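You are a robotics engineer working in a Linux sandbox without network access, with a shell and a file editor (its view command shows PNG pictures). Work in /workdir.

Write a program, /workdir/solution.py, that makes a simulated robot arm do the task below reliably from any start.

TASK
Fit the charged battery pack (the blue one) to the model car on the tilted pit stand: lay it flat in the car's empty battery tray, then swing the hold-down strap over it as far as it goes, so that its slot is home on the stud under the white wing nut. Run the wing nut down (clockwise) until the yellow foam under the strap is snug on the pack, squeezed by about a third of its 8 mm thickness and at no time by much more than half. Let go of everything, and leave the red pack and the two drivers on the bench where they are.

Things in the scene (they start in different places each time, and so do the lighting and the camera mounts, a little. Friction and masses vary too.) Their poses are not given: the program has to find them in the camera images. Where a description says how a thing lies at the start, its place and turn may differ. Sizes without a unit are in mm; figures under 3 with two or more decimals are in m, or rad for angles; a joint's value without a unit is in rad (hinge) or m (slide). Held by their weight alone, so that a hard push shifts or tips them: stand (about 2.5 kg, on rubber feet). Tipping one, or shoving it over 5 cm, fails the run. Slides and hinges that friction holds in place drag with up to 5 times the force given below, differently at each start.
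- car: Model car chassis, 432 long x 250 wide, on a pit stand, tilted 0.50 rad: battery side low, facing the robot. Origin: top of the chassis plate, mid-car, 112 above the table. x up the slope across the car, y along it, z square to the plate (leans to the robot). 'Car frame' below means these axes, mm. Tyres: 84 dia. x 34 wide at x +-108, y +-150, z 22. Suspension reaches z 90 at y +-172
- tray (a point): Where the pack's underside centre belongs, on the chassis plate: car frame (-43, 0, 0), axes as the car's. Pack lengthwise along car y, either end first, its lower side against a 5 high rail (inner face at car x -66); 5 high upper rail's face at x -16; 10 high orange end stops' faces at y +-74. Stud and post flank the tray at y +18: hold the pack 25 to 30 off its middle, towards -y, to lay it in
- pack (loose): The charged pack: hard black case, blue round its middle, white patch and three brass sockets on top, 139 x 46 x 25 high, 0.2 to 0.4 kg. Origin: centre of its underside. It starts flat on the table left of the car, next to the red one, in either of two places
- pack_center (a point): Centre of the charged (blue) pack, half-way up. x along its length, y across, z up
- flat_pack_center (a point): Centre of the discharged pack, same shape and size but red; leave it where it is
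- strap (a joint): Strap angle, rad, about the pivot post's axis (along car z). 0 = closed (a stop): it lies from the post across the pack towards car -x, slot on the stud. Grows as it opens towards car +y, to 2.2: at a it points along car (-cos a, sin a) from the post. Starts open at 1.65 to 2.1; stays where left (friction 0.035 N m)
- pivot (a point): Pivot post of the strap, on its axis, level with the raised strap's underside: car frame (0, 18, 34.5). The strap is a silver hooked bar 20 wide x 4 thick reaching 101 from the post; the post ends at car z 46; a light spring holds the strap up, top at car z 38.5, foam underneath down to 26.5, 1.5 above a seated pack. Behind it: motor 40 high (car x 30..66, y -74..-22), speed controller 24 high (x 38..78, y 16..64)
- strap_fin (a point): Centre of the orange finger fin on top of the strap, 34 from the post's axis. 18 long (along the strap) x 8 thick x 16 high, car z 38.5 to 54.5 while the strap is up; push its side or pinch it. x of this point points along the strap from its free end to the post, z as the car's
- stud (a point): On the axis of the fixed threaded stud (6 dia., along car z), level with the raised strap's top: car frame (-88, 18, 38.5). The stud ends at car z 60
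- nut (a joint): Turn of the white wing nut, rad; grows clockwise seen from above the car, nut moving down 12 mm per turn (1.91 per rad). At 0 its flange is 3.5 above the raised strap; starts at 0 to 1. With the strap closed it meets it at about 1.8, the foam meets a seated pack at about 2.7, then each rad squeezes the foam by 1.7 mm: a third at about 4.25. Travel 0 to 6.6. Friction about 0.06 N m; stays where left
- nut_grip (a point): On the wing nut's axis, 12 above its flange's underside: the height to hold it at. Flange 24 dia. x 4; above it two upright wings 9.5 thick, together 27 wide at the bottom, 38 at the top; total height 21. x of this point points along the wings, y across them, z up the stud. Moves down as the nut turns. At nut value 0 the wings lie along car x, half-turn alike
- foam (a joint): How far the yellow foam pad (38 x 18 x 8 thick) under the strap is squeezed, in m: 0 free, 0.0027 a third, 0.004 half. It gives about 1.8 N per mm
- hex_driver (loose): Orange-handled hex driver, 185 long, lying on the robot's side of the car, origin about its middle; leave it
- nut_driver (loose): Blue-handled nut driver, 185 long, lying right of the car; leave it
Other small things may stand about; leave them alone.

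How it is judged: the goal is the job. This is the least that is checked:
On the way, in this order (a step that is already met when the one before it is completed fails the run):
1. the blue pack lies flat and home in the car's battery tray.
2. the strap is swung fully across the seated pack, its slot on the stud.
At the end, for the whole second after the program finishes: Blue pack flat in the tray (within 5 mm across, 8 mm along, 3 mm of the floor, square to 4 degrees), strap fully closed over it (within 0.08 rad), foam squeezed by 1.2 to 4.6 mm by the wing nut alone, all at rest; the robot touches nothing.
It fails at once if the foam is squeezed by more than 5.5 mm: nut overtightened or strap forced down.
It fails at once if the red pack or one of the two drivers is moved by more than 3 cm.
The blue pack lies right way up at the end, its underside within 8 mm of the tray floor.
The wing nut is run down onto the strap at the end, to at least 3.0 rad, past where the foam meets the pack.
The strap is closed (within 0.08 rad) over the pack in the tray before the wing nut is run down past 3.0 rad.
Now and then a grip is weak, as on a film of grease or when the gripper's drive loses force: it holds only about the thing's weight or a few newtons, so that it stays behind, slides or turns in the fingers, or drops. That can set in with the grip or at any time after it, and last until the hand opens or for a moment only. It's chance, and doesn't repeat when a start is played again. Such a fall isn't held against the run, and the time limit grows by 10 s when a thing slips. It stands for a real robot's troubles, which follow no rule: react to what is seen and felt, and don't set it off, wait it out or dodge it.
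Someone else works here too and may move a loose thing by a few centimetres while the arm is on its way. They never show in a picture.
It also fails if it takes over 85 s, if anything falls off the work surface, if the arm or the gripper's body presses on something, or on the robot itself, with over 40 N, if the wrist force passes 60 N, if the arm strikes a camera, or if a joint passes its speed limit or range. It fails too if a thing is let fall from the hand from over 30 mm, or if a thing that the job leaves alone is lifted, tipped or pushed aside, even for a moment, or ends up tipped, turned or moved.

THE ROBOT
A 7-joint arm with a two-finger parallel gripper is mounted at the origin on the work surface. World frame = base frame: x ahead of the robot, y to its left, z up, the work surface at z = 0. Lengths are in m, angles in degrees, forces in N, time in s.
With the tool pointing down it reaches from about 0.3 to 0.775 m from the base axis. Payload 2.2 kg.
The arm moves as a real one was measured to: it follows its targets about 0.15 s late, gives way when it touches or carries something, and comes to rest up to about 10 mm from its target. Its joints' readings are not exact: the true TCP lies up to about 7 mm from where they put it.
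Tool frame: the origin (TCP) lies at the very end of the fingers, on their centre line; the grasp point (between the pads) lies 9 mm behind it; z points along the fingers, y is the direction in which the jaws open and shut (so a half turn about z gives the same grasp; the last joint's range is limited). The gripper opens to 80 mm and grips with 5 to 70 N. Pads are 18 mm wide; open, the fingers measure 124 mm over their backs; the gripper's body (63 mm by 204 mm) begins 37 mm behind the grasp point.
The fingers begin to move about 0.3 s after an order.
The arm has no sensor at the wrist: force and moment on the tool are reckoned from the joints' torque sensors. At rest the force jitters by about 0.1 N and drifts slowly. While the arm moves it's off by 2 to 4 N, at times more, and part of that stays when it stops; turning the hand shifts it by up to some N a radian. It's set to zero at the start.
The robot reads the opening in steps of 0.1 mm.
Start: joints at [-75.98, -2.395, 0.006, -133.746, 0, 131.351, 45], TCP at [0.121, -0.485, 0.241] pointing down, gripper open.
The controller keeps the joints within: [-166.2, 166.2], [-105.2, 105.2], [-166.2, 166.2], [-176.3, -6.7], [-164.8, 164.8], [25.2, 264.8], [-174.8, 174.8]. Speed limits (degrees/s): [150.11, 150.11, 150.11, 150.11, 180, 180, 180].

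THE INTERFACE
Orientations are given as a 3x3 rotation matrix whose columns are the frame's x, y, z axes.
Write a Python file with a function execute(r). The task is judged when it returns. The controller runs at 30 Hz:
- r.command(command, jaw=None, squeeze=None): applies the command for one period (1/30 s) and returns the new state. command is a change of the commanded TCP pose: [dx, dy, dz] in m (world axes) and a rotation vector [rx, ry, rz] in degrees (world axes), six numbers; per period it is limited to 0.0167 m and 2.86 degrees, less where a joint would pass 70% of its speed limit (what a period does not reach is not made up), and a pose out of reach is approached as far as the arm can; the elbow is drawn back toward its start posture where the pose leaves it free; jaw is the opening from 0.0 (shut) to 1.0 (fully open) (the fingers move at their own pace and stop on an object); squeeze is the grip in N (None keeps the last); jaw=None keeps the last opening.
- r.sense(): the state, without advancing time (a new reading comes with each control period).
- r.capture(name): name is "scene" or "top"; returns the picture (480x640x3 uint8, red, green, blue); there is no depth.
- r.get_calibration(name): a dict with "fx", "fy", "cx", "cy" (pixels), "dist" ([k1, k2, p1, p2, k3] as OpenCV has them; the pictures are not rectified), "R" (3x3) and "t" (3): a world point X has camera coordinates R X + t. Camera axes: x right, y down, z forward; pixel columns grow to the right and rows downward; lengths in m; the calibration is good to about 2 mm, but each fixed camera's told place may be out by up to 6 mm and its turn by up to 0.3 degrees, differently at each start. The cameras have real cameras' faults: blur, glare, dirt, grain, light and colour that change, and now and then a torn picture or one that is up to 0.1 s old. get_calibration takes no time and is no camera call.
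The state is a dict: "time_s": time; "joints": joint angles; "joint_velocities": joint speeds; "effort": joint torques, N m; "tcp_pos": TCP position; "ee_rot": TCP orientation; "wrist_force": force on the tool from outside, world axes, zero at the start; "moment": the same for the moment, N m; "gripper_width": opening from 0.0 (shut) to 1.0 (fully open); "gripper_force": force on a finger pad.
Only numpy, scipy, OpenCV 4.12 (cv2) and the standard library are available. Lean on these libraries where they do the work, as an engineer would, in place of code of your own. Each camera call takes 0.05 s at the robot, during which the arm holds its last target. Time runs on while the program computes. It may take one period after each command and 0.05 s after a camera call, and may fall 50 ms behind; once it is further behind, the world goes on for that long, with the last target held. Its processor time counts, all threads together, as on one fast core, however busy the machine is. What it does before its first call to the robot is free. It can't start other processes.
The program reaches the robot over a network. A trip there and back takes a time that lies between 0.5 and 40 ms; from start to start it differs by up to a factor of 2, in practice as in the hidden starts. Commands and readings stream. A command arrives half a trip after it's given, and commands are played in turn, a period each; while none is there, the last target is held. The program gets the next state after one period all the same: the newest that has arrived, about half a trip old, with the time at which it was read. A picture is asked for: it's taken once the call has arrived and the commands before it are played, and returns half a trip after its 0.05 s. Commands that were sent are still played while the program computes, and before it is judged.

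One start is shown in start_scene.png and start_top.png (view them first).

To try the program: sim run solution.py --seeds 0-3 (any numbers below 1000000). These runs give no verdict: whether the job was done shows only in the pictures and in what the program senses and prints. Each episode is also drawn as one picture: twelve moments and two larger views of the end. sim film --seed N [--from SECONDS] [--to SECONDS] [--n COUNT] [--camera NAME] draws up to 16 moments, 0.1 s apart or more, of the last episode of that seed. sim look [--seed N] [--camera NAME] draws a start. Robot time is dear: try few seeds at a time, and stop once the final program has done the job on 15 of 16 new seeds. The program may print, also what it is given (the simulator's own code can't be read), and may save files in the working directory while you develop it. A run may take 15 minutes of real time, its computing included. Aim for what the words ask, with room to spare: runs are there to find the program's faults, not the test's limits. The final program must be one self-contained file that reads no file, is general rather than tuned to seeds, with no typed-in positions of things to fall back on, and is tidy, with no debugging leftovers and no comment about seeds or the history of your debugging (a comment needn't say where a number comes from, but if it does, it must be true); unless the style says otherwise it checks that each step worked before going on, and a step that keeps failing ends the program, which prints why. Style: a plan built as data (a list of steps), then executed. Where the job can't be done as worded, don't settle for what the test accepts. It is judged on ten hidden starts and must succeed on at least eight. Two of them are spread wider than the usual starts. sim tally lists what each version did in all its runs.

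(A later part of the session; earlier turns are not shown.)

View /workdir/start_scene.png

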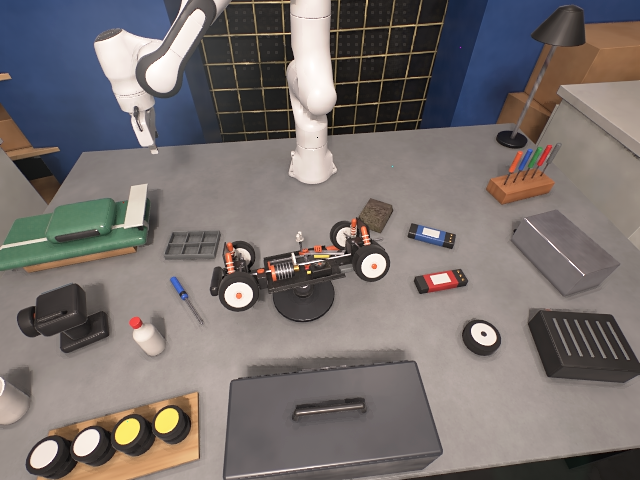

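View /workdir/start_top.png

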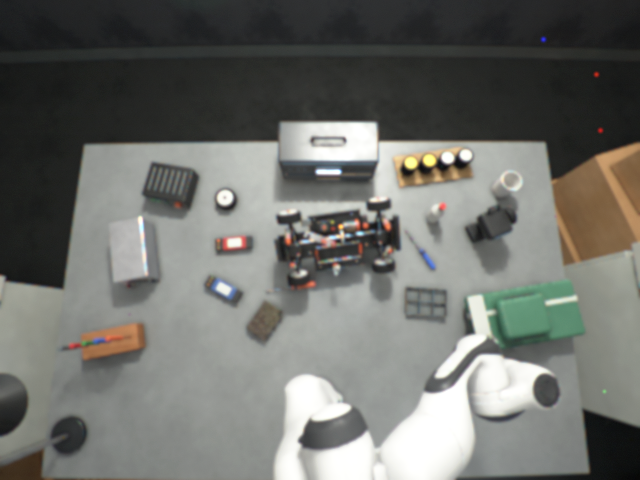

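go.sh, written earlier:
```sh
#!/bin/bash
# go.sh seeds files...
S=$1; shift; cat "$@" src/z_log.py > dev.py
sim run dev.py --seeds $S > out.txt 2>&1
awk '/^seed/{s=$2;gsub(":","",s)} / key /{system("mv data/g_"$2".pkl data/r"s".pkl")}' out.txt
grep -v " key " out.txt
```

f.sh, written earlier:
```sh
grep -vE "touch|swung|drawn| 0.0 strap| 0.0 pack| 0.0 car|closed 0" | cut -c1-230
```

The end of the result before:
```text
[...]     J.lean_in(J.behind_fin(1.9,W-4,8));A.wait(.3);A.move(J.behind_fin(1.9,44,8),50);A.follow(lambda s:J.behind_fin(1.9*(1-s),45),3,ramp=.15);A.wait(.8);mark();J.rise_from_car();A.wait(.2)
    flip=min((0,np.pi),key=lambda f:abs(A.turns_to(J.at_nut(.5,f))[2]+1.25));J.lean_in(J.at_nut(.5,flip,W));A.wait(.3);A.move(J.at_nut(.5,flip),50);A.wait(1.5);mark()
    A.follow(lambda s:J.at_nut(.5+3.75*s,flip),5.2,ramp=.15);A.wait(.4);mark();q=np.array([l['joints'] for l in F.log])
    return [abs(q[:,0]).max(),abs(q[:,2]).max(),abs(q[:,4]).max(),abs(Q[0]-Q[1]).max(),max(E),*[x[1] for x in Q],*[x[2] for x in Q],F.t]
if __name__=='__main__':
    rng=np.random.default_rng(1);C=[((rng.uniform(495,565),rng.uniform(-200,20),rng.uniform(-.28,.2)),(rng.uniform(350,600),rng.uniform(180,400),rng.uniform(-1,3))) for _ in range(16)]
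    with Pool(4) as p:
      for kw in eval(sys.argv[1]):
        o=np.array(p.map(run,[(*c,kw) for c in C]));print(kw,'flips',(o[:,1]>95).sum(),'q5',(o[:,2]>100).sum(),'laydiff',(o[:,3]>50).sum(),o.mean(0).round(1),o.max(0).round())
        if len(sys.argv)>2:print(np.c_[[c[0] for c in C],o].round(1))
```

```bash
cd /workdir; export OMP_NUM_THREADS=1; cat > t4.py <<'E'
from off import *
d=pickle.load(open(f'data/r{sys.argv[1]}.pkl','rb'));R=d['s0']['ee_rot']
for i,(c,j,s) in enumerate(d['log']):
    R=turn(np.radians(c[3:]))@R
    if float(sys.argv[2])<s['time_s']<float(sys.argv[3]) and i%int(sys.argv[4])==0:
        A=Arm(St(s));side=turn(A.pose.bearing*Z)@Y;n=A.links()[3].rot[:,2]
        print('%.2f'%s['time_s'],np.degrees([R[:,2]@side,A.pose.rot[:,2]@side,A.pose.rot[:,2]@n,n[2]]).round(1),s['joints'].round())
E
python3 t4.py 15 33.5 44 7; echo; python3 t4.py 15 2 7 7;  python3 t4.py 15 44 70 30; python3 -c "
from pl import *
print(getrun(15)[2])"
```

```text
33.73 [-3.9 -0.4  0.6 -0.2] [  31.   16.    1. -108.   -1.  125.   19.]
34.15 [-3.8 -0.4  0.6 -0.2] [  31.   17.    1. -108.   -1.  125.   19.]
34.38 [-3.7 -0.3  0.4 -0.2] [  31.   17.    1. -108.   -1.  125.   20.]
34.62 [-3.6 -0.2  0.   0.1] [  31.   15.   -0. -110.   -0.  125.   23.]
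34.85 [-3.5 -0.1 -0.4  0.5] [  31.   13.   -2. -114.    1.  127.   31.]
35.08 [-4.3 -0.2 -0.5  0.7] [  30.    9.   -4. -119.    1.  130.   43.]
35.32 [-4.2 -0.  -0.5  0.5] [  29.    5.   -6. -125.    1.  132.   57.]
35.55 [-4.  -0.2  0.1  0.1] [  27.    1.   -7. -130.   -0.  135.   72.]
35.78 [-3.9 -0.8  1.2 -0.4] [  24.   -3.   -8. -135.   -2.  136.   87.]
36.02 [-3.7 -1.5  2.4 -0.9] [  21.   -6.   -8. -138.   -4.  136.  102.]
36.25 [-3.5 -2.3  3.6 -1.2] [  17.   -9.   -8. -141.   -5.  137.  117.]
36.48 [-3.3 -2.9  4.5 -1.5] [  13.  -11.   -8. -143.   -7.  137.  130.]
36.72 [-3.1 -3.3  5.  -1.6] [   9.  -12.   -8. -144.   -7.  137.  141.]
36.95 [-2.1 -3.5  5.1 -1.5] [   7.  -12.   -7. -144.   -8.  137.  147.]
37.18 [-1.1 -3.4  5.  -1.4] [   6.  -12.   -7. -144.   -7.  137.  148.]
37.42 [-1.9 -3.   4.4 -1.3] [   6.  -12.   -7. -144.   -6.  137.  148.]
37.65 [-2.1 -3.   4.1 -1.1] [   4.  -12.   -5. -150.   -8.  149.  150.]
37.88 [-1.6 -3.8  3.5 -0.3] [  -2.  -10.   -2. -158.  -18.  169.  159.]
38.12 [-1.7 -3.8 -0.3  1.9] [ -21.   -8.   15. -161.  -31.  181.  170.]
38.35 [-0.5 -3.8 -3.2  4.8] [ -46.   -8.   39. -161.  -31.  186.  171.]
38.58 [ 0.5 -3.1 -4.2  6.1] [ -68.   -7.   62. -163.  -23.  191.  165.]
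38.82 [ 0.7 -2.4 -3.4  4.7] [ -72.   -5.   66. -162.  -18.  191.  161.]
39.05 [ 1.4 -2.  -2.5  3.6] [ -73.   -4.   68. -161.  -15.  190.  158.]
39.28 [ 1.7 -1.4 -2.3  2.7] [ -71.   -3.   67. -161.  -14.  190.  156.]
39.76 [ 1.5 -1.1 -1.8  2.1] [ -66.   -2.   62. -161.  -11.  190.  154.]
39.99 [-0.9 -1.1 -1.   1.8] [ -66.   -2.   63. -161.   -6.  190.  150.]
40.23 [-3.  -1.6  0.6  2. ] [ -80.   -2.   81. -161.    4.  190.  143.]
40.46 [-3.7 -2.   0.1  2.9] [-104.   -3.  103. -160.    1.  190.  145.]
40.69 [-4.1 -2.8 -2.   5. ] [-125.   -6.  122. -159.  -11.  191.  155.]
40.92 [-4.  -4.1 -4.   8.5] [-136.  -11.  131. -157.  -17.  194.  162.]
41.16 [-3.7 -4.8 -4.9 10.5] [-140.  -15.  136. -155.  -19.  195.  165.]
41.39 [-3.1 -4.7 -5.2 10.6] [-142.  -16.  137. -155.  -20.  195.  166.]
41.62 [-3.  -4.5 -5.3 10.3] [-142.  -15.  137. -155.  -20.  195.  166.]
41.86 [-3.4 -4.5 -5.3 10.3] [-142.  -15.  137. -155.  -20.  195.  166.]
42.09 [-3.5 -4.4 -5.3 10.2] [-142.  -15.  137. -155.  -20.  195.  166.]
42.33 [-3.4 -4.3 -5.4 10.4] [-144.  -16.  138. -154.  -21.  196.  166.]
42.56 [-3.3 -4.4 -5.8 10.8] [-145.  -17.  140. -154.  -21.  196.  167.]
42.79 [-3.2 -4.4 -6.  11.1] [-146.  -18.  141. -153.  -21.  197.  167.]
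43.02 [-3.1 -4.2 -6.3 11.2] [-147.  -18.  142. -153.  -22.  197.  168.]
43.26 [-3.3 -4.1 -6.4 11.2] [-148.  -18.  142. -153.  -22.  198.  168.]
43.49 [-3.3 -4.1 -6.4 11.2] [-148.  -18.  142. -153.  -22.  198.  168.]
43.73 [-3.3 -4.1 -6.4 11.2] [-148.  -18.  142. -153.  -22.  198.  168.]
43.96 [-3.3 -4.1 -6.4 11.2] [-148.  -18.  142. -153.  -22.  198.  168.]

2.22 [-0. -0.  0.  0.] [ -76.   -2.    0. -134.   -0.  131.   45.]
2.45 [ 0.1 -0.   0.   0. ] [ -76.   -3.    1. -135.   -0.  131.   44.]
2.68 [ 0.4 -0.2 -0.   0.2] [ -74.   -5.    2. -137.    0.  131.   40.]
2.92 [ 0.4 -0.4 -0.1  0.5] [ -71.   -9.    3. -142.    0.  131.   33.]
3.15 [ 0.4 -0.5 -0.9  1.3] [ -65.  -14.    5. -146.    1.  131.   23.]
3.38 [ 0.3 -0.6 -1.7  2.3] [ -59.  -19.    7. -150.    2.  131.   14.]
3.62 [ 0.3 -0.6 -2.6  3.2] [ -52.  -21.    9. -152.    3.  131.    4.]
3.85 [ 0.6 -0.6 -3.2  3.9] [ -44.  -22.   10. -153.    4.  131.   -5.]
4.08 [ 0.6 -0.6 -3.7  4.3] [ -37.  -21.   12. -151.    5.  131.  -14.]
4.32 [-0.1 -0.5 -3.7  4.3] [ -30.  -18.   14. -148.    5.  131.  -22.]
4.55 [-0.2 -0.  -3.7  3.7] [ -25.  -14.   15. -145.    5.  131.  -31.]
4.78 [-0.1  0.3 -3.2  2.9] [ -21.  -11.   15. -141.    4.  131.  -37.]
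5.02 [-0.2  0.4 -2.8  2.4] [ -20.   -9.   15. -139.    4.  131.  -40.]
5.25 [ 0.2  0.5 -2.7  2.2] [ -19.   -9.   14. -139.    4.  131.  -42.]
5.48 [ 0.3  0.4 -2.5  2.1] [ -17.   -9.   13. -142.    4.  135.  -42.]
5.72 [ 0.5  0.1 -1.9  1.9] [ -16.   -9.   12. -151.    4.  152.  -42.]
5.95 [-0.1  0.7 -1.   1. ] [ -12.   -6.   10. -159.   10.  174.  -46.]
6.18 [-0.8  1.3  1.5 -0.3] [   7.   -3.   -5. -160.   28.  183.  -61.]
6.42 [-0.4  1.8  2.5 -0.7] [  25.   -2.  -20. -158.   41.  184.  -73.]
6.65 [-1.5  1.1  2.1 -0.1] [  24.   -0.  -22. -158.   34.  184.  -67.]
6.88 [-2.6  0.6  2.8  0.4] [  18.    2.  -13. -156.   43.  184.  -73.]
44.83 [-3.8 -3.8 -6.9 11.4] [-147.  -19.  141. -154.  -22.  199.  168.]
45.83 [-2.1 -3.6 -6.5 10.5] [-146.  -17.  140. -154.  -21.  198.  167.]
47.01 [-0.5  0.6 -4.3  1. ] [-127.   -1.  119. -161.  -22.  191.  161.]
48.01 [-1.7 -0.5 -5.1  2.4] [-132.   -3.  124. -157.  -33.  189.  152.]
49.01 [-3.1 -1.5 -1.8  1.5] [-152.   -3.  149. -154.  -22.  185.   91.]
50.01 [-4.9 -2.9  0.1  2.9] [-138.   -5.  141. -149.   -8.  180.   26.]
51.01 [-6.3 -4.6 -0.1  6.1] [-124.   -8.  131. -145.    1.  176.  -22.]
52.01 [-8.  -5.5 -0.7  8.7] [-119.  -11.  127. -144.   11.  176.  -33.]
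53.01 [-9.1 -7.8 -0.1 11.6] [-123.  -16.  134. -143.   16.  180.  -35.]
54.01 [-8.8 -8.8  0.8 12.1] [-119.  -16.  131. -147.   12.  184.  -30.]
55.01 [-8.  -8.  -0.1 11.2] [-118.  -14.  127. -153.   -1.  188.  -21.]
56.01 [-9.  -7.7 -1.8 11.4] [-119.  -14.  125. -154.  -12.  189.  -12.]
57.19 [-0.8 -1.  -3.2  2.4] [-137.   -4.  138. -156.  -21.  189.  -10.]
58.19 [-0.9 -1.  -6.7  4.9] [-119.   -5.  117. -159.  -34.  192.  -28.]
59.19 [ -1.8  -1.2 -12.8  11. ] [-108.  -11.  104. -162.  -43.  199.  -52.]
60.19 [ -6.8  -8.5 -10.1  19.9] [-107.  -22.  109. -160.  -35.  198.  -52.]
61.19 [ -7.4  -8.2 -10.   19.5] [-107.  -21.  109. -160.  -34.  198.  -52.]
62.19 [-6.7 -8.3 -9.4 19.2] [-108.  -21.  110. -160.  -32.  198.  -51.]
63.19 [-6.6 -7.2 -5.9 15.1] [-113.  -17.  117. -161.  -20.  198.  -20.]
64.19 [-6.6 -6.3 -4.7 12.9] [-118.  -16.  123. -162.  -16.  198.   25.]
65.19 [-6.7 -5.9 -4.7 12.5] [-120.  -15.  125. -162.  -15.  198.   73.]
66.19 [-6.7 -6.  -5.  12.9] [-120.  -16.  125. -162.  -15.  199.  123.]
67.19 [-7.5 -6.5 -6.7 15.4] [-117.  -18.  122. -161.  -19.  201.  149.]
68.19 [-6.1 -6.6 -9.4 17.8] [-115.  -20.  117. -161.  -27.  201.  156.]
69.19 [  0.4   0.5 -12.7   8.4] [ -96.   -8.   91. -165.  -39.  201.  156.]
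[ 5.41414716e+02 -2.49753461e+00 -2.03528637e-01]
```

```bash
cd /workdir; export OMP_NUM_THREADS=1; sed -i 's/J.lean_in(J.over_tray())/J.grasp=Grasp(g,g.pos,20,1,70,J.hold);J.lean_in(J.over_tray())/' dry.py; python3 dry.py "[{}]"
python3 - <<'E'
p='src/b_arm.py';s=open(p).read()
s=s.replace('''        self.error += 0.25''','''        self.trim[3:] = turn(pace[3:]) @ self.trim[3:]                      # what was lost turns with the hand
        self.error += 0.25''')
open(p,'w').write(s)
E
python3 dry.py "[{}]"
echo "_A,_B,_DROP,_HIDE=1.6,2.0,1,0" > i1.py; ./go.sh 15 src/[abc]_*.py i1.py inj.py | sh f.sh
```

```text
{} flips 0 q5 0 laydiff 1 [86.  52.7 43.1 14.  11.  22.9 19.5 11.5 11.7 16.  23.1 21.  19.5 13.9 41.  49.1] [108.  88.  96.  76.  19.  31.  27.  18.  20.  24.  46.  47.  74.  53.  72.  51.]
{} flips 0 q5 0 laydiff 1 [85.8 52.3 41.9 12.4  9.9 22.9 19.7 11.9 12.3 15.9 23.2 21.5 21.6 17.6 41.6 49.2] [109.  88.  66.  65.  12.  31.  27.  18.  23.  25.  46.  47.  74.  65.  72.  51.]
seed 15: ran (77.19 s, 1.51 s of it while the program computed)
  peaks (forces smoothed over 0.04 s; joint_speed as a share of its limit): {'wrist_N': 11.77, 'joint_speed': 0.69}
  printed:
    13.4 offset [4.34, 0.35, 0.6] [3.0, 17.0, -5.0, -155.0, 10.0, 201.0, -45.0]
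    13.8 grasp -1.0 78.0 21.58 [39.0, -18.0, 0.0, 3.14] [0.0, 0.0, 150.0]
    18.0 pack ['scene'] [[508.96, 271.21, 1.04, 0.83, 0.48, 0.28]]
    18.0 grasp -1.0 78.0 18.75 [39.0, -18.0, 0.0, 3.14] [0.0, 0.0, 150.0]
    22.4 gripped 45.61 68.87 [0.09, 0.12, -1.67]
    22.4 draw out [12.0, 24.0, 0.0]
    23.8 level [-1.0, -1.5, 0.07] [0.86, 0.46, 0.32] [-1.0, -1.51, 0.07] [0.86, 0.47, 0.32]
    'lift the pack' failed: the grip on the pack gave way
    30.7 pack ['scene', 'top'] [[550.98, 311.99, 0.85, 0.84, 0.83, 0.29], [550.26, 311.09, 0.9, 0.76, 0.63, 0.12]]
    30.7 grasp 1.0 78.0 40.21 [30.0, -18.0, 0.0, 3.14] [0.0, 0.0, 150.0]
    36.0 pack ['scene'] [[551.04, 312.04, 0.85, 0.83, 0.83, 0.3]]
    36.0 grasp 1.0 78.0 39.85 [30.0, -18.0, 0.0, 3.14] [0.0, 0.0, 150.0]
    40.5 gripped 45.47 69.17 [-0.04, -0.13, -1.76]
    41.3 level [-0.53, -3.09, 0.09] [0.84, 0.43, 0.33] [-16.66, 19.23, -0.28] [0.5, 0.46, 0.31]
    42.8 level [0.75, -0.97, 0.04] [0.85, 0.57, 0.38] [-11.67, 34.13, 1.08] [0.51, 0.59, -0.0]
    47.9 hold [0.62, 44.65, -19.54, 0.01, 0.0] [0.72, 36.54, -19.76, 0.01, 3.14] 45.47 69.2
    52.0 landed -40.0 1.0 0.04 -0.91 1.29 -13.95 [-39.44, -33.82, 10.74] [8.0, 16.0, -4.0, -153.0, 20.0, 197.0, -50.0]
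    54.0 squared [-0.24, -34.68, 12.52] 1.5
    55.5 seated [-1.55, -1.87, -0.01] [0.64, 0.24, 0.3]
    61.9 pushed [-36.35, 30.65, 45.65] -0.35 [1.87, 6.77, -3.21] [58.0, 13.0, -47.0, -154.0, 13.0, 189.0, -33.0]
    67.5 nut 9.99 59.99 [-87.7, 18.5, 47.99] 0.5 [46.0, 12.0, -30.0, -160.0, 27.0, 198.0, -105.0]
    73.0 turned 9.99 60.31 [-87.47, 19.09, 40.9] 4.23 [20.0, 12.0, -2.0, -156.0, 47.0, 196.0, 89.0]
    75.4 seated [-0.14, -1.9, -0.01] [0.72, 0.4, 0.28]
    Done: pack seated, strap closed, wing nut at 4.23 rad.
1 run
```

```bash
cd /workdir; export OMP_NUM_THREADS=1; sed "s/and st\['gripper_force'\]>30: s.t0=t/and st['ee_rot'][2,2]>-.95 and st['tcp_pos'][2]<.128: s.t0=t/" inj.py > inj2.py
echo "_A,_B,_DROP,_HIDE=-1,0.5,1,0" > i1.py; ./go.sh 17 src/[abc]_*.py i1.py inj2.py | sh f.sh
sed -i 's/<.128/<.165/' inj2.py; echo "_A,_B,_DROP,_HIDE=-1,99,0,1" > i1.py; ./go.sh 18 src/[abc]_*.py i1.py inj2.py | sh f.sh
```

```text
seed 17: ran (66.55 s, 1.68 s of it while the program computed)
  peaks (forces smoothed over 0.04 s; joint_speed as a share of its limit): {'wrist_N': 19.47, 'joint_speed': 0.52}
  printed:
    13.9 offset [4.95, -4.94, 0.57] [-60.0, 32.0, 30.0, -130.0, -0.0, 183.0, -78.0]
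    14.3 grasp 1.0 78.0 205.84 [30.0, -18.0, 0.0, 3.14] [0.0, 0.0, 150.0]
    19.2 pack ['scene'] [[452.95, 247.15, -1.31, 0.89, 1.0, 0.19]]
    19.2 grasp 1.0 78.0 200.04 [30.0, -18.0, 0.0, 3.14] [0.0, 0.0, 150.0]
    23.1 gripped 45.32 69.57 [-0.09, 0.64, -1.2]
    24.0 level [-0.26, 11.68, 0.55] [0.58, 0.44, 0.0] [-0.71, 11.96, 0.56] [0.61, 0.44, 0.0]
    25.4 level [1.35, -1.7, -0.03] [0.86, 0.33, 0.21] [3.36, 19.12, 1.42] [0.28, 0.69, 0.03]
    29.9 hold [0.58, 35.2, -18.28, 0.01, 0.0] [0.74, 33.06, -18.44, 0.0, 3.14] 45.32 69.58
    32.1 landed -40.0 1.0 14.33 14.51 0.3 -1.13 [-39.62, -31.62, 24.38] [-54.0, 26.0, 30.0, -132.0, 22.0, 181.0, -93.0]
    'lay the pack in the tray' failed: the pack slipped, or met something, on its way to the car
    34.3 pack ['scene'] [[337.49, -253.77, 0.86, 0.66, 0.67, 0.43]]
    34.3 grasp 1.0 78.0 42.82 [30.0, -18.0, 0.0, 0.0] [0.0, 0.0, 150.0]
    38.5 pack [] []
    40.9 pack [] []
    'approach the pack' failed: the blue pack is not to be seen on the bench
    42.3 pack [] []
    42.3 SHIFTED [3.53, -0.99, -1.93] 0.02
    42.3 seated [-2.39, -1.94, -0.0] [0.63, 0.31, 0.26]
    51.5 pushed [-36.86, 31.08, 46.26] 0.08 [-1.32, 8.45, -1.53] [-54.0, 20.0, 33.0, -139.0, 7.0, 182.0, -74.0]
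    56.9 nut 10.88 56.3 [-87.22, 18.71, 47.65] 0.5 [-66.0, 22.0, 36.0, -145.0, -16.0, 188.0, -122.0]
    62.4 turned 10.29 60.0 [-86.49, 17.96, 40.12] 4.23 [-57.0, 22.0, 39.0, -140.0, 48.0, 185.0, 38.0]
    64.8 seated [-0.34, -2.09, 0.01] [0.71, 0.44, 0.28]
    Done: pack seated, strap closed, wing nut at 4.23 rad.
1 run
seed 18: ran (57.58 s, 1.5 s of it while the program computed)
  peaks (forces smoothed over 0.04 s; joint_speed as a share of its limit): {'wrist_N': 11.38, 'joint_speed': 0.59}; upsets: ['pack was moved 35 mm at 18.3 s']
  printed:
    13.7 offset [3.6, -3.68, 1.96] [-27.0, 31.0, 8.0, -126.0, -3.0, 185.0, -52.0]
    14.1 grasp 1.0 78.0 95.5 [30.0, -18.0, 0.0, 0.0] [0.0, 0.0, 150.0]
    18.7 pack ['scene'] [[547.52, 244.0, -0.11, 0.9, 1.0, 0.22]]
    18.7 grasp 1.0 78.0 86.6 [30.0, -18.0, 0.0, 0.0] [0.0, 0.0, 150.0]
    22.8 gripped 45.47 69.14 [0.9, 0.69, -1.17]
    23.6 level [-2.22, -2.11, 0.02] [0.8, 0.7, 0.23] [-2.22, -2.11, 0.02] [0.8, 0.7, 0.23]
    25.1 level [-1.1, 0.03, -0.0] [0.86, 0.77, 0.23] [-0.95, 0.18, -0.01] [0.86, 0.68, 0.23]
    29.3 hold [0.67, 27.1, -19.72, 0.0, 3.14] [0.82, 28.12, -19.73, 0.0, 0.0] 45.47 69.15
    33.0 landed -40.0 1.0 2.5 2.97 0.45 -26.65 [-40.64, -27.52, 13.3] [-19.0, 28.0, 5.0, -127.0, 4.0, 183.0, -54.0]
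    35.1 squared [-0.45, -26.56, 13.65] 1.68
    36.5 seated [1.12, -2.67, -0.02] [0.61, 0.36, 0.24]
    42.7 pushed [-35.43, 30.98, 45.02] -0.02 [-0.63, 6.81, -2.12] [-7.0, 23.0, -2.0, -130.0, -3.0, 181.0, -40.0]
    47.9 nut 10.58 57.53 [-86.69, 17.03, 48.59] 0.5 [-10.0, 21.0, -3.0, -138.0, -13.0, 188.0, -94.0]
    53.4 turned 9.69 60.14 [-87.67, 19.68, 41.9] 4.23 [-4.0, 23.0, 1.0, -134.0, 46.0, 185.0, 68.0]
    55.8 seated [1.61, -2.87, -0.01] [0.64, 0.51, 0.25]
    Done: pack seated, strap closed, wing nut at 4.23 rad.
1 run
```

```bash
cd /workdir; export OMP_NUM_THREADS=1; python3 - <<'E'
from off import *
from util import save
V=views(17);print([(v.name,round(v.t,1)) for v in V])
T=[]
for v in V:
    if 33<v.t<35:
        im=np.clip(v.image*150,0,255).astype(np.uint8)
        cv2.polylines(im,[v.project(flat_pose(337.5,-253.8,.86).to_world([[-69,-23,25],[69,-23,25],[69,23,25],[-69,23,25]])).astype(np.int32)],True,(0,255,0));T.append(im)
save('pics/a.png',np.hstack(T))
E
```

View /workdir/pics/a.png

```text
[('scene', 0.1), ('top', 0.3), ('scene', 1.6), ('top', 1.8), ('scene', 19.3), ('top', 19.5), ('scene', 24.1), ('scene', 25.6), ('scene', 30.1), ('scene', 34.4), ('top', 34.6), ('scene', 38.6), ('top', 38.8), ('scene', 41.1), ('top', 41.2), ('scene', 42.4), ('top', 42.6), ('scene', 42.9), ('scene', 52.6), ('scene', 64.9), ('scene', 65.1)]
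```

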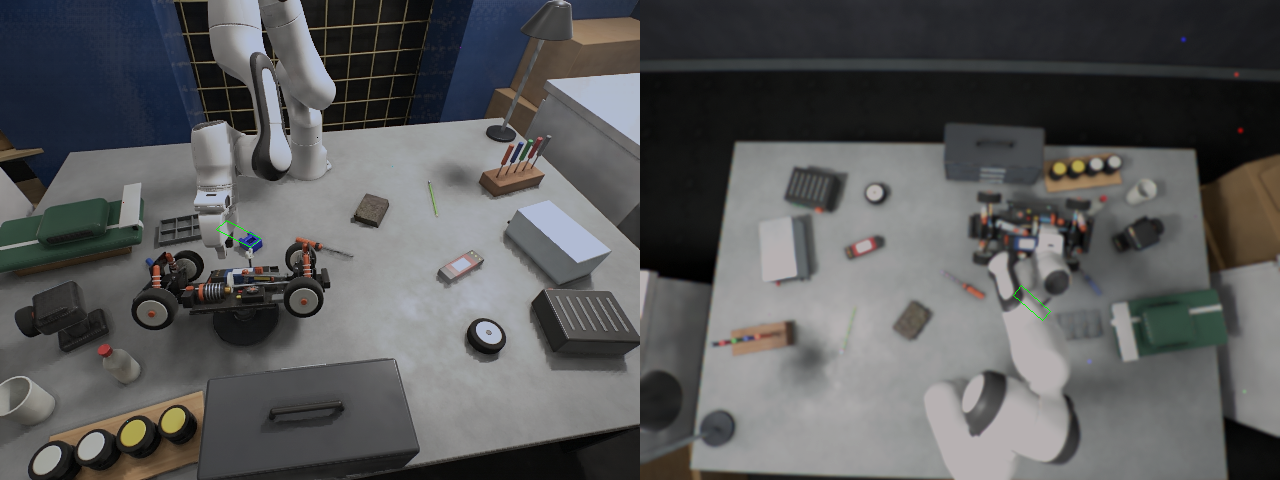

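```bash
cd /workdir; export OMP_NUM_THREADS=1; python3 - <<'E'
p='src/c_job.py';s=open(p).read()
s=s.replace('''        arm.wait(0.3)
        if self.spot_pack(*WITHIN_REACH):
            return "approach the pack"
        with suppress(StepFailed):
            self.check_pack_seated()
            return "close the strap"
        self.stand_aside()''','''        arm.wait(0.3)
        if self.leaning:
            with suppress(StepFailed):
                self.check_pack_seated()
                return "close the strap"
        elif self.spot_pack(*WITHIN_REACH):
            return "approach the pack"
        self.stand_aside()''')
s=s.replace('''        if not fits:
            return False
        places''','''        if not any(fit.match > 0.7 for fit in fits.values()):
            return False
        places''')
s=s.replace('''        self.lean_in(self.car.child([-39, -48, WORK_HEIGHT - 8], ALONG_TRAY))''','''        self.lean_in(self.car.child([-39, -48, WORK_HEIGHT - 8], ALONG_TRAY))''')
s=s.replace('''    # ---- taking the pack
''','''    def feel_elsewhere(self):
        """The fingertips may have come down on a rail: try again a little up, then down, the slope."""
        self.rise_from_car()
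        self.car = self.car.child(next(self.nudges) * X)

    # ---- taking the pack
''').replace("Job.feel_tray, recover=Job.rise_from_car","Job.feel_tray, recover=Job.feel_elsewhere")
s=s.replace('''        self.leaning = False                # whether''','''        self.nudges = cycle([7.0, -14.0])
        self.leaning = False                # whether''')
s=s.replace('''                tool = min((tool, tool.child(np.zeros(3), turn(np.pi * Z))), key=lambda pose: abs(self.arm.turns_to(pose)[2]))
''','''                reversed_tool = tool.child(np.zeros(3), turn(np.pi * Z))
                tool = min(tool, reversed_tool, key=lambda pose: abs(self.arm.turns_to(pose)[2]))
''')
s=s.replace('''        self.strap = min(np.arange(0, 2.2, 0.03), key=lambda angle: np.linalg.norm(self.behind_fin(angle, 45).pos - arm.pose.pos))
''','''        self.strap = min(np.arange(0, 2.2, 0.03),
                         key=lambda angle: np.linalg.norm(self.behind_fin(angle, 45).pos - arm.pose.pos))
''')
open(p,'w').write(s)
p='src/a_vision.py';s=open(p).read()
s=s.replace('''        around = cv2.dilate(view.paint(np.zeros_like(view.hidden), pose.to_world(faces)), np.ones((margin, margin), np.uint8))
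''','''        outline = view.paint(np.zeros_like(view.hidden), pose.to_world(faces))
        around = cv2.dilate(outline, np.ones((margin, margin), np.uint8))
''')
open(p,'w').write(s)
E
cat > build.py <<'E'
import glob,re
s=''.join(open(f).read() for f in sorted(glob.glob('src/[abc]_*.py')))
s=re.sub(r'    def say\(self.*\n.*\n\n','',s)
s=re.sub(r'(?m)^ *(self\.say\(|DBG).*\n','',s)
open('solution.py','w').write(s)
E
python3 build.py; python3 lint.py solution.py u; awk 'length>120{print FILENAME":"FNR": "length}' solution.py; grep -nE "say|DBG|seed|print" solution.py; cat t1.py; python3 t1.py "list(range(12))+list(range(100,140))" 2>&1 | cut -c1-200
```

```text
unused ['execute']
solution.py:266: 122
solution.py:271: 123
solution.py:467: 123
solution.py:946: 122
solution.py:1106: 121
solution.py:1136: 122
41:    """A step did not work; the message says why."""
1330:            print(f"'{step.name}' failed: {failure}")
1332:                print(f"Stopping: '{step.name}' failed {step.tries} times.")
1337:                print(f"Stopping: {reason}.")
1340:    print(f"Done: pack seated, strap closed, wing nut at {job.nut:.2f} rad.")
from off import *
class Rp:
    def __init__(s,d):s.d=d;s.i=0
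    def sense(s):return s.d['s']
    def get_calibration(s,n):return s.d['cal'][n]
    def capture(s,n):s.i+=1;return s.d['img'][n][s.i%3]
for s in eval(sys.argv[1]):
    J=Job(Rp(pickle.load(open(f'data/s{s}.pkl','rb'))));o=[];J.say=lambda *a:o.extend(np.round(np.array(x,float),2).tolist() if not isinstance(x,str) else x for x in a[1:])
    try:J.find_car();J.find_pack();t=time.time();g=J.best_grasp(J.pack);J.say(0,g.clearance,g.hold.along,g.facing,(g.entry-g.tool.pos).round());g.clearance<9 and J.best_push();J.say(0,time.time()-t)
    except StepFailed as e:o.append(e)
    print(s,round(DBG[-1],2),*o[2:])
0 1.49 [570.15, -212.63, -0.21] [11.0, 4.0, 0.0] ['scene', 'top'] [[354.5, 315.7, -2.53, 0.83, 1.0, 0.21], [360.58, 307.37, -2.51, 0.8, 1.0, 0.12]] 241.7 30.0 1.0 [0.0, 0.0, 150.0] 0.0
1 1.59 [584.01, -152.87, 0.14] [-8.0, 10.5, 0.0] ['scene', 'top'] [[535.49, 400.34, 1.18, 0.87, 1.0, 0.23], [536.72, 399.71, 1.2, 0.79, 1.0, 0.23]] 231.54 30.0 1.0 [0.0, 0.0, 150.0] 0.0
2 1.62 [544.01, -172.35, -0.18] [7.5, -3.5, 0.0] ['scene', 'top'] [[497.49, 266.81, -0.35, 0.86, 1.0, 0.27], [496.28, 265.65, -0.34, 0.85, 1.0, 0.15]] 135.61 30.0 1.0 [0.0, 0.0, 150.0] 0.0
3 1.61 [603.12, -71.78, 0.0] [2.5, -4.0, 0.0] ['scene', 'top'] [[548.99, 357.73, 2.94, 0.84, 1.0, 0.28], [545.3, 358.52, 2.94, 0.82, 1.0, 0.09]] 117.53 30.0 1.0 [0.0, 0.0, 150.0] 0.0
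4 1.51 [605.37, -4.35, -0.19] [0.5, -1.0, 0.0] ['scene', 'top'] [[388.37, 265.75, 0.65, 0.9, 0.98, 0.28], [392.99, 262.07, 0.65, 0.88, 1.0, 0.19]] 46.25 30.0 1.0 [0.0, 0.0, 150.0] 0.0
5 1.63 [645.49, -110.77, -0.11] [-1.5, 2.0, 0.0] ['scene', 'top'] [[536.51, 198.77, 0.83, 0.85, 0.99, 0.27], [539.41, 196.4, 0.84, 0.76, 1.0, 0.16]] 18.44 30.0 -1.0 [0.0, 0.0, 150.0] 0.01
6 1.53 [583.72, -106.75, -0.07] [-3.5, -0.5, 0.0] ['scene', 'top'] [[501.13, 410.62, -1.03, 0.8, 1.0, 0.24], [499.57, 406.57, -1.03, 0.85, 1.0, 0.22]] 274.27 30.0 1.0 [0.0, 0.0, 150.0] 0.0
7 1.75 [607.48, -28.52, -0.14] [1.0, -2.0, 0.0] ['scene', 'top'] [[602.79, 380.5, 0.85, 0.9, 1.0, 0.37], [599.9, 379.43, 0.87, 0.79, 1.0, 0.16]] 81.93 30.0 1.0 [0.0, 0.0, 150.0] 0.0
8 1.6 [544.81, -90.19, 0.07] [-4.5, -2.5, 0.0] ['scene', 'top'] [[473.88, 319.68, 1.42, 0.89, 1.0, 0.31], [468.57, 323.6, 1.42, 0.87, 1.0, 0.26]] 117.63 30.0 1.0 [0.0, 0.0, 150.0] 0.0
9 1.47 [659.13, -70.73, 0.08] [11.5, -2.0, 0.0] ['scene', 'top'] [[453.05, 213.34, -3.02, 0.82, 1.0, 0.23], [453.07, 210.71, -3.0, 0.69, 1.0, 0.12]] 53.41 30.0 1.0 [0.0, 0.0, 150.0] 0.01
10 1.47 [603.62, -17.44, -0.16] [-1.0, -5.0, 0.0] ['scene', 'top'] [[635.5, 323.72, 1.51, 0.85, 1.0, 0.23], [635.1, 322.12, 1.55, 0.8, 1.0, 0.2]] 47.99 30.0 1.0 [0.0, 0.0, 150.0] 0.0
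11 1.52 [523.33, -25.99, -0.21] [-3.5, 4.0, 0.0] ['top'] [[377.78, 189.36, -0.5, 0.81, 0.84, 0.1]] 31.73 30.0 1.0 [0.0, 0.0, 150.0] 0.01
100 1.56 [555.84, -8.25, -0.21] [-2.0, -9.5, 0.0] ['scene'] [[628.67, 194.67, 0.13, 0.83, 0.66, 0.11]] -25.27 30.0 1.0 [0.0, 0.0, 150.0] 0.1
101 1.57 [571.44, 4.4, 0.01] [-2.5, -2.5, 0.0] ['scene', 'top'] [[467.98, 416.05, -0.51, 0.9, 1.0, 0.29], [468.86, 416.59, -0.5, 0.89, 1.0, 0.2]] 138.9 30.0 1.0 [0.0, 0.0, 150.0] 0.0
102 1.74 [534.12, 12.18, -0.1] [10.0, 5.5, 0.0] ['scene', 'top'] [[618.36, 304.58, -3.17, 0.9, 1.0, 0.36], [618.98, 303.77, -3.15, 0.81, 1.0, 0.17]] 10.59 39.0 1.0 [5.0, 50.0, 150.0] 0.01
103 1.42 [559.13, -121.16, 0.11] [1.0, 16.5, 0.0] ['scene', 'top'] [[355.82, 433.38, -0.39, 0.9, 1.0, 0.2], [353.48, 435.41, -0.4, 0.81, 1.0, 0.22]] 293.82 30.0 1.0 [0.0, 0.0, 150.0] 0.0
104 1.62 [600.0, -82.82, -0.18] [-6.0, 0.5, 0.0] ['scene', 'top'] [[347.28, 351.07, -1.28, 0.88, 1.0, 0.34], [340.66, 351.45, -1.28, 0.87, 1.0, 0.22]] 199.91 30.0 1.0 [0.0, 0.0, 150.0] 0.0
105 1.67 [534.9, -119.18, -0.02] [14.0, 11.0, 0.0] ['scene', 'top'] [[551.65, 382.38, -0.0, 0.91, 1.0, 0.31], [554.8, 377.38, -0.0, 0.8, 1.0, 0.11]] 175.14 30.0 1.0 [0.0, 0.0, 150.0] 0.0
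106 1.57 [587.76, -59.91, -0.04] [3.0, -2.0, 0.0] ['scene', 'top'] [[478.33, 399.45, 0.76, 0.9, 1.0, 0.27], [480.64, 396.27, 0.76, 0.89, 1.0, 0.11]] 130.39 30.0 1.0 [0.0, 0.0, 150.0] 0.0
107 1.52 [624.43, -100.91, 0.06] [-5.5, -4.5, 0.0] ['scene', 'top'] [[438.42, 340.15, -1.47, 0.85, 1.0, 0.28], [437.12, 339.66, -1.49, 0.79, 1.0, 0.16]] 179.67 30.0 1.0 [0.0, 0.0, 150.0] 0.0
108 1.66 [554.77, -20.51, -0.09] [7.5, -4.0, 0.0] ['scene', 'top'] [[386.26, 230.45, 0.72, 0.91, 0.58, 0.3], [383.81, 229.88, 0.72, 0.85, 1.0, 0.16]] -2.28 48.0 1.0 [0.0, 0.0, 150.0] 40.0 1.0 0.0 11.9
109 1.66 [644.67, -107.64, -0.1] [-2.5, -14.5, 0.0] ['scene', 'top'] [[645.78, 228.06, 2.99, 0.89, 1.0, 0.23], [644.09, 226.28, 3.0, 0.84, 1.0, 0.17]] 23.04 30.0 1.0 [0.0, 0.0, 150.0] 0.0
110 1.32 [648.27, -74.23, -0.03] [-13.0, 0.0, 0.0] ['scene', 'top'] [[541.56, 347.31, -0.58, 0.9, 1.0, 0.26], [533.49, 349.54, -0.59, 0.9, 1.0, 0.19]] 151.24 30.0 1.0 [0.0, 0.0, 150.0] 0.0
111 1.67 [522.39, -148.77, 0.03] [2.5, -8.0, 0.0] ['scene', 'top'] [[386.94, 375.12, -2.97, 0.88, 1.0, 0.31], [388.0, 374.27, -2.96, 0.87, 1.0, 0.25]] 219.61 30.0 1.0 [0.0, 0.0, 150.0] 0.0
112 1.7 [544.07, 9.47, -0.21] [-1.0, 8.5, 0.0] ['scene', 'top'] [[415.02, 296.25, 1.8, 0.93, 0.6, 0.38], [409.96, 296.76, 1.8, 0.83, 0.99, 0.22]] 22.57 30.0 1.0 [0.0, 0.0, 150.0] 0.0
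113 1.6 [552.69, -72.53, 0.01] [10.0, 2.0, 0.0] ['scene', 'top'] [[552.82, 341.24, 2.16, 0.86, 1.0, 0.28], [552.43, 339.24, 2.14, 0.84, 1.0, 0.2]] 143.93 30.0 1.0 [0.0, 0.0, 150.0] 0.0
114 1.66 [659.64, -199.55, 0.05] [1.0, -10.5, 0.0] ['scene', 'top'] [[623.18, 203.21, 1.09, 0.92, 1.0, 0.32], [621.15, 198.46, 1.1, 0.86, 1.0, 0.19]] 87.16 30.0 1.0 [0.0, 0.0, 150.0] 0.0
115 1.59 [535.69, -146.89, 0.09] [-2.0, 9.0, 0.0] ['scene', 'top'] [[498.85, 365.84, 0.55, 0.92, 1.0, 0.24], [494.27, 366.23, 0.53, 0.85, 1.0, 0.15]] 175.3 30.0 1.0 [0.0, 0.0, 150.0] 0.0
116 1.45 [677.23, -79.64, 0.14] [-1.5, 3.0, 0.0] ['scene', 'top'] [[550.29, 323.89, 0.01, 0.86, 1.0, 0.13], [549.49, 323.3, 0.01, 0.85, 1.0, 0.16]] 101.3 30.0 1.0 [0.0, 0.0, 150.0] 0.0
117 1.57 [621.37, -149.85, -0.08] [3.0, 5.0, 0.0] ['scene', 'top'] [[492.33, 356.52, 2.62, 0.91, 1.0, 0.32], [493.61, 355.81, 2.61, 0.86, 1.0, 0.25]] 229.83 30.0 1.0 [0.0, 0.0, 150.0] 0.0
118 1.5 [614.05, -30.47, -0.14] [3.5, 4.0, 0.0] ['scene', 'top'] [[509.01, 249.26, 1.0, 0.93, 0.67, 0.04], [511.37, 251.1, 1.02, 0.73, 1.0, 0.11]] 20.55 48.0 -1.0 [0.0, 0.0, 150.0] 0.01
119 1.27 [598.56, -72.16, -0.17] [6.0, 11.5, 0.0] ['scene', 'top'] [[527.59, 438.47, 2.33, 0.84, 1.0, 0.24], [525.76, 435.01, 2.33, 0.81, 1.0, 0.18]] 235.18 30.0 1.0 [0.0, 0.0, 150.0] 0.01
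120 1.68 [549.48, -35.28, 0.03] [0.5, -3.5, 0.0] ['scene', 'top'] [[411.48, 261.39, 0.81, 0.92, 0.79, 0.31], [409.25, 260.49, 0.81, 0.82, 1.0, 0.17]] 20.4 39.0 1.0 [0.0, 0.0, 150.0] 0.01
121 1.55 [522.5, -196.95, -0.0] [-3.5, -11.0, 0.0] ['scene', 'top'] [[531.51, 309.34, -3.03, 0.93, 1.0, 0.31], [530.12, 308.72, -3.04, 0.86, 1.0, 0.22]] 187.66 30.0 1.0 [0.0, 0.0, 150.0] 0.0
122 1.57 [591.86, -125.36, -0.14] [-6.0, -3.5, 0.0] ['scene', 'top'] [[444.54, 206.44, 1.73, 0.9, 1.0, 0.2], [438.27, 206.91, 1.7, 0.86, 1.0, 0.18]] 66.01 30.0 1.0 [0.0, 0.0, 150.0] 0.0
123 1.64 [525.37, -130.59, -0.15] [9.0, 4.5, 0.0] ['scene', 'top'] [[535.24, 332.36, 0.28, 0.92, 1.0, 0.19], [529.97, 330.06, 0.29, 0.82, 1.0, 0.13]] 122.89 30.0 1.0 [0.0, 0.0, 150.0] 0.0
124 1.4 [667.24, 44.38, 0.06] [12.5, -9.5, 0.0] ['scene', 'top'] [[493.91, 368.57, 2.25, 0.82, 0.81, 0.23], [494.22, 366.44, 2.24, 0.88, 1.0, 0.2]] 135.39 30.0 1.0 [0.0, 0.0, 150.0] 0.0
125 1.49 [614.65, -139.42, -0.15] [-0.5, 3.5, 0.0] ['scene', 'top'] [[510.06, 343.54, -0.7, 0.89, 1.0, 0.17], [506.35, 344.65, -0.69, 0.92, 1.0, 0.13]] 213.82 30.0 1.0 [0.0, 0.0, 150.0] 0.0
126 1.7 [527.59, -15.18, 0.15] [2.5, -9.5, 0.0] ['scene', 'top'] [[427.85, 323.52, 2.61, 0.9, 0.98, 0.3], [425.71, 320.35, 2.62, 0.81, 1.0, 0.14]] 79.84 30.0 1.0 [0.0, 0.0, 150.0] 0.01
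127 1.67 [567.49, -67.59, 0.13] [9.5, 3.5, 0.0] ['scene', 'top'] [[544.84, 227.04, 2.74, 0.92, 0.97, 0.26], [543.91, 225.28, 2.75, 0.85, 0.97, 0.17]] -1.31 39.0 1.0 [0.0, 0.0, 150.0] 40.0 -1.0 0.6 33.
128 1.03 [577.31, -85.21, -0.07] [1.5, -2.5, 0.0] ['scene', 'top'] [[489.78, 229.78, -1.14, 0.72, 0.86, 0.14], [484.93, 228.18, -1.12, 0.89, 1.0, 0.21]] 88.17 30.0 1.0 [0.0, 0.0, 150.0] 0.0
129 1.58 [550.27, -192.64, 0.12] [-2.0, 6.0, 0.0] ['scene', 'top'] [[491.12, 286.86, 2.29, 0.9, 1.0, 0.29], [485.91, 286.32, 2.3, 0.88, 1.0, 0.21]] 208.33 30.0 1.0 [0.0, 0.0, 150.0] 0.0
130 1.52 [599.88, -88.68, -0.06] [8.0, 4.0, 0.0] ['scene', 'top'] [[475.55, 380.32, -2.49, 0.83, 1.0, 0.17], [475.93, 378.08, -2.49, 0.86, 1.0, 0.12]] 146.8 30.0 1.0 [0.0, 0.0, 150.0] 0.0
131 1.58 [659.16, -135.1, -0.16] [-9.5, -3.5, 0.0] ['scene', 'top'] [[402.25, 344.37, -0.22, 0.88, 1.0, 0.28], [403.42, 343.05, -0.21, 0.85, 1.0, 0.2]] 250.4 30.0 1.0 [0.0, 0.0, 150.0] 0.0
132 1.53 [633.49, -131.23, 0.12] [7.0, 0.5, 0.0] ['scene', 'top'] [[402.05, 421.41, -2.05, 0.91, 1.0, 0.25], [401.16, 418.8, -2.06, 0.85, 1.0, 0.07]] 259.49 30.0 1.0 [0.0, 0.0, 150.0] 0.0
133 1.53 [593.2, 8.42, 0.0] [0.0, 0.0, 0.0] ['scene', 'top'] [[411.45, 280.15, -0.52, 0.84, 0.49, 0.28], [410.06, 277.89, -0.51, 0.86, 1.0, 0.23]] 81.59 30.0 1.0 [0.0, 0.0, 150.0] 0.0
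134 1.66 [605.56, -119.91, 0.07] [1.5, -7.0, 0.0] ['scene', 'top'] [[552.88, 370.37, -1.62, 0.9, 1.0, 0.3], [549.57, 372.16, -1.62, 0.88, 1.0, 0.13]] 201.25 30.0 1.0 [0.0, 0.0, 150.0] 0.0
135 1.54 [635.51, -93.86, 0.16] [-1.0, -6.5, 0.0] ['scene', 'top'] [[545.43, 287.68, 2.76, 0.82, 1.0, 0.15], [544.73, 280.7, 2.78, 0.85, 1.0, 0.19]] 90.77 30.0 1.0 [0.0, 0.0, 150.0] 0.0
136 1.42 [689.72, -117.06, -0.08] [1.5, 6.5, 0.0] ['scene', 'top'] [[449.27, 194.99, -0.17, 0.85, 1.0, 0.14], [447.96, 195.86, -0.17, 0.83, 1.0, 0.19]] 137.5 30.0 1.0 [0.0, 0.0, 150.0] 0.0
137 1.71 [649.66, -76.83, 0.02] [1.5, 5.5, 0.0] ['scene', 'top'] [[349.97, 225.08, -1.48, 0.93, 1.0, 0.31], [347.87, 225.46, -1.47, 0.8, 1.0, 0.17]] 90.91 30.0 1.0 [0.0, 0.0, 150.0] 0.0
138 1.63 [658.88, -51.73, 0.14] [7.0, 0.0, 0.0] ['scene', 'top'] [[549.21, 277.51, -1.44, 0.9, 0.86, 0.3], [544.27, 274.55, -1.49, 0.81, 1.0, 0.13]] 48.02 30.0 1.0 [0.0, 0.0, 150.0] 0.0
139 1.64 [550.22, 1.98, -0.19] [5.5, -5.0, 0.0] ['scene', 'top'] [[457.19, 377.22, 1.96, 0.92, 1.0, 0.31], [454.34, 371.26, 1.98, 0.84, 1.0, 0.15]] 148.74 30.0 1.0 [0.0, 0.0, 150.0] 0.0
```

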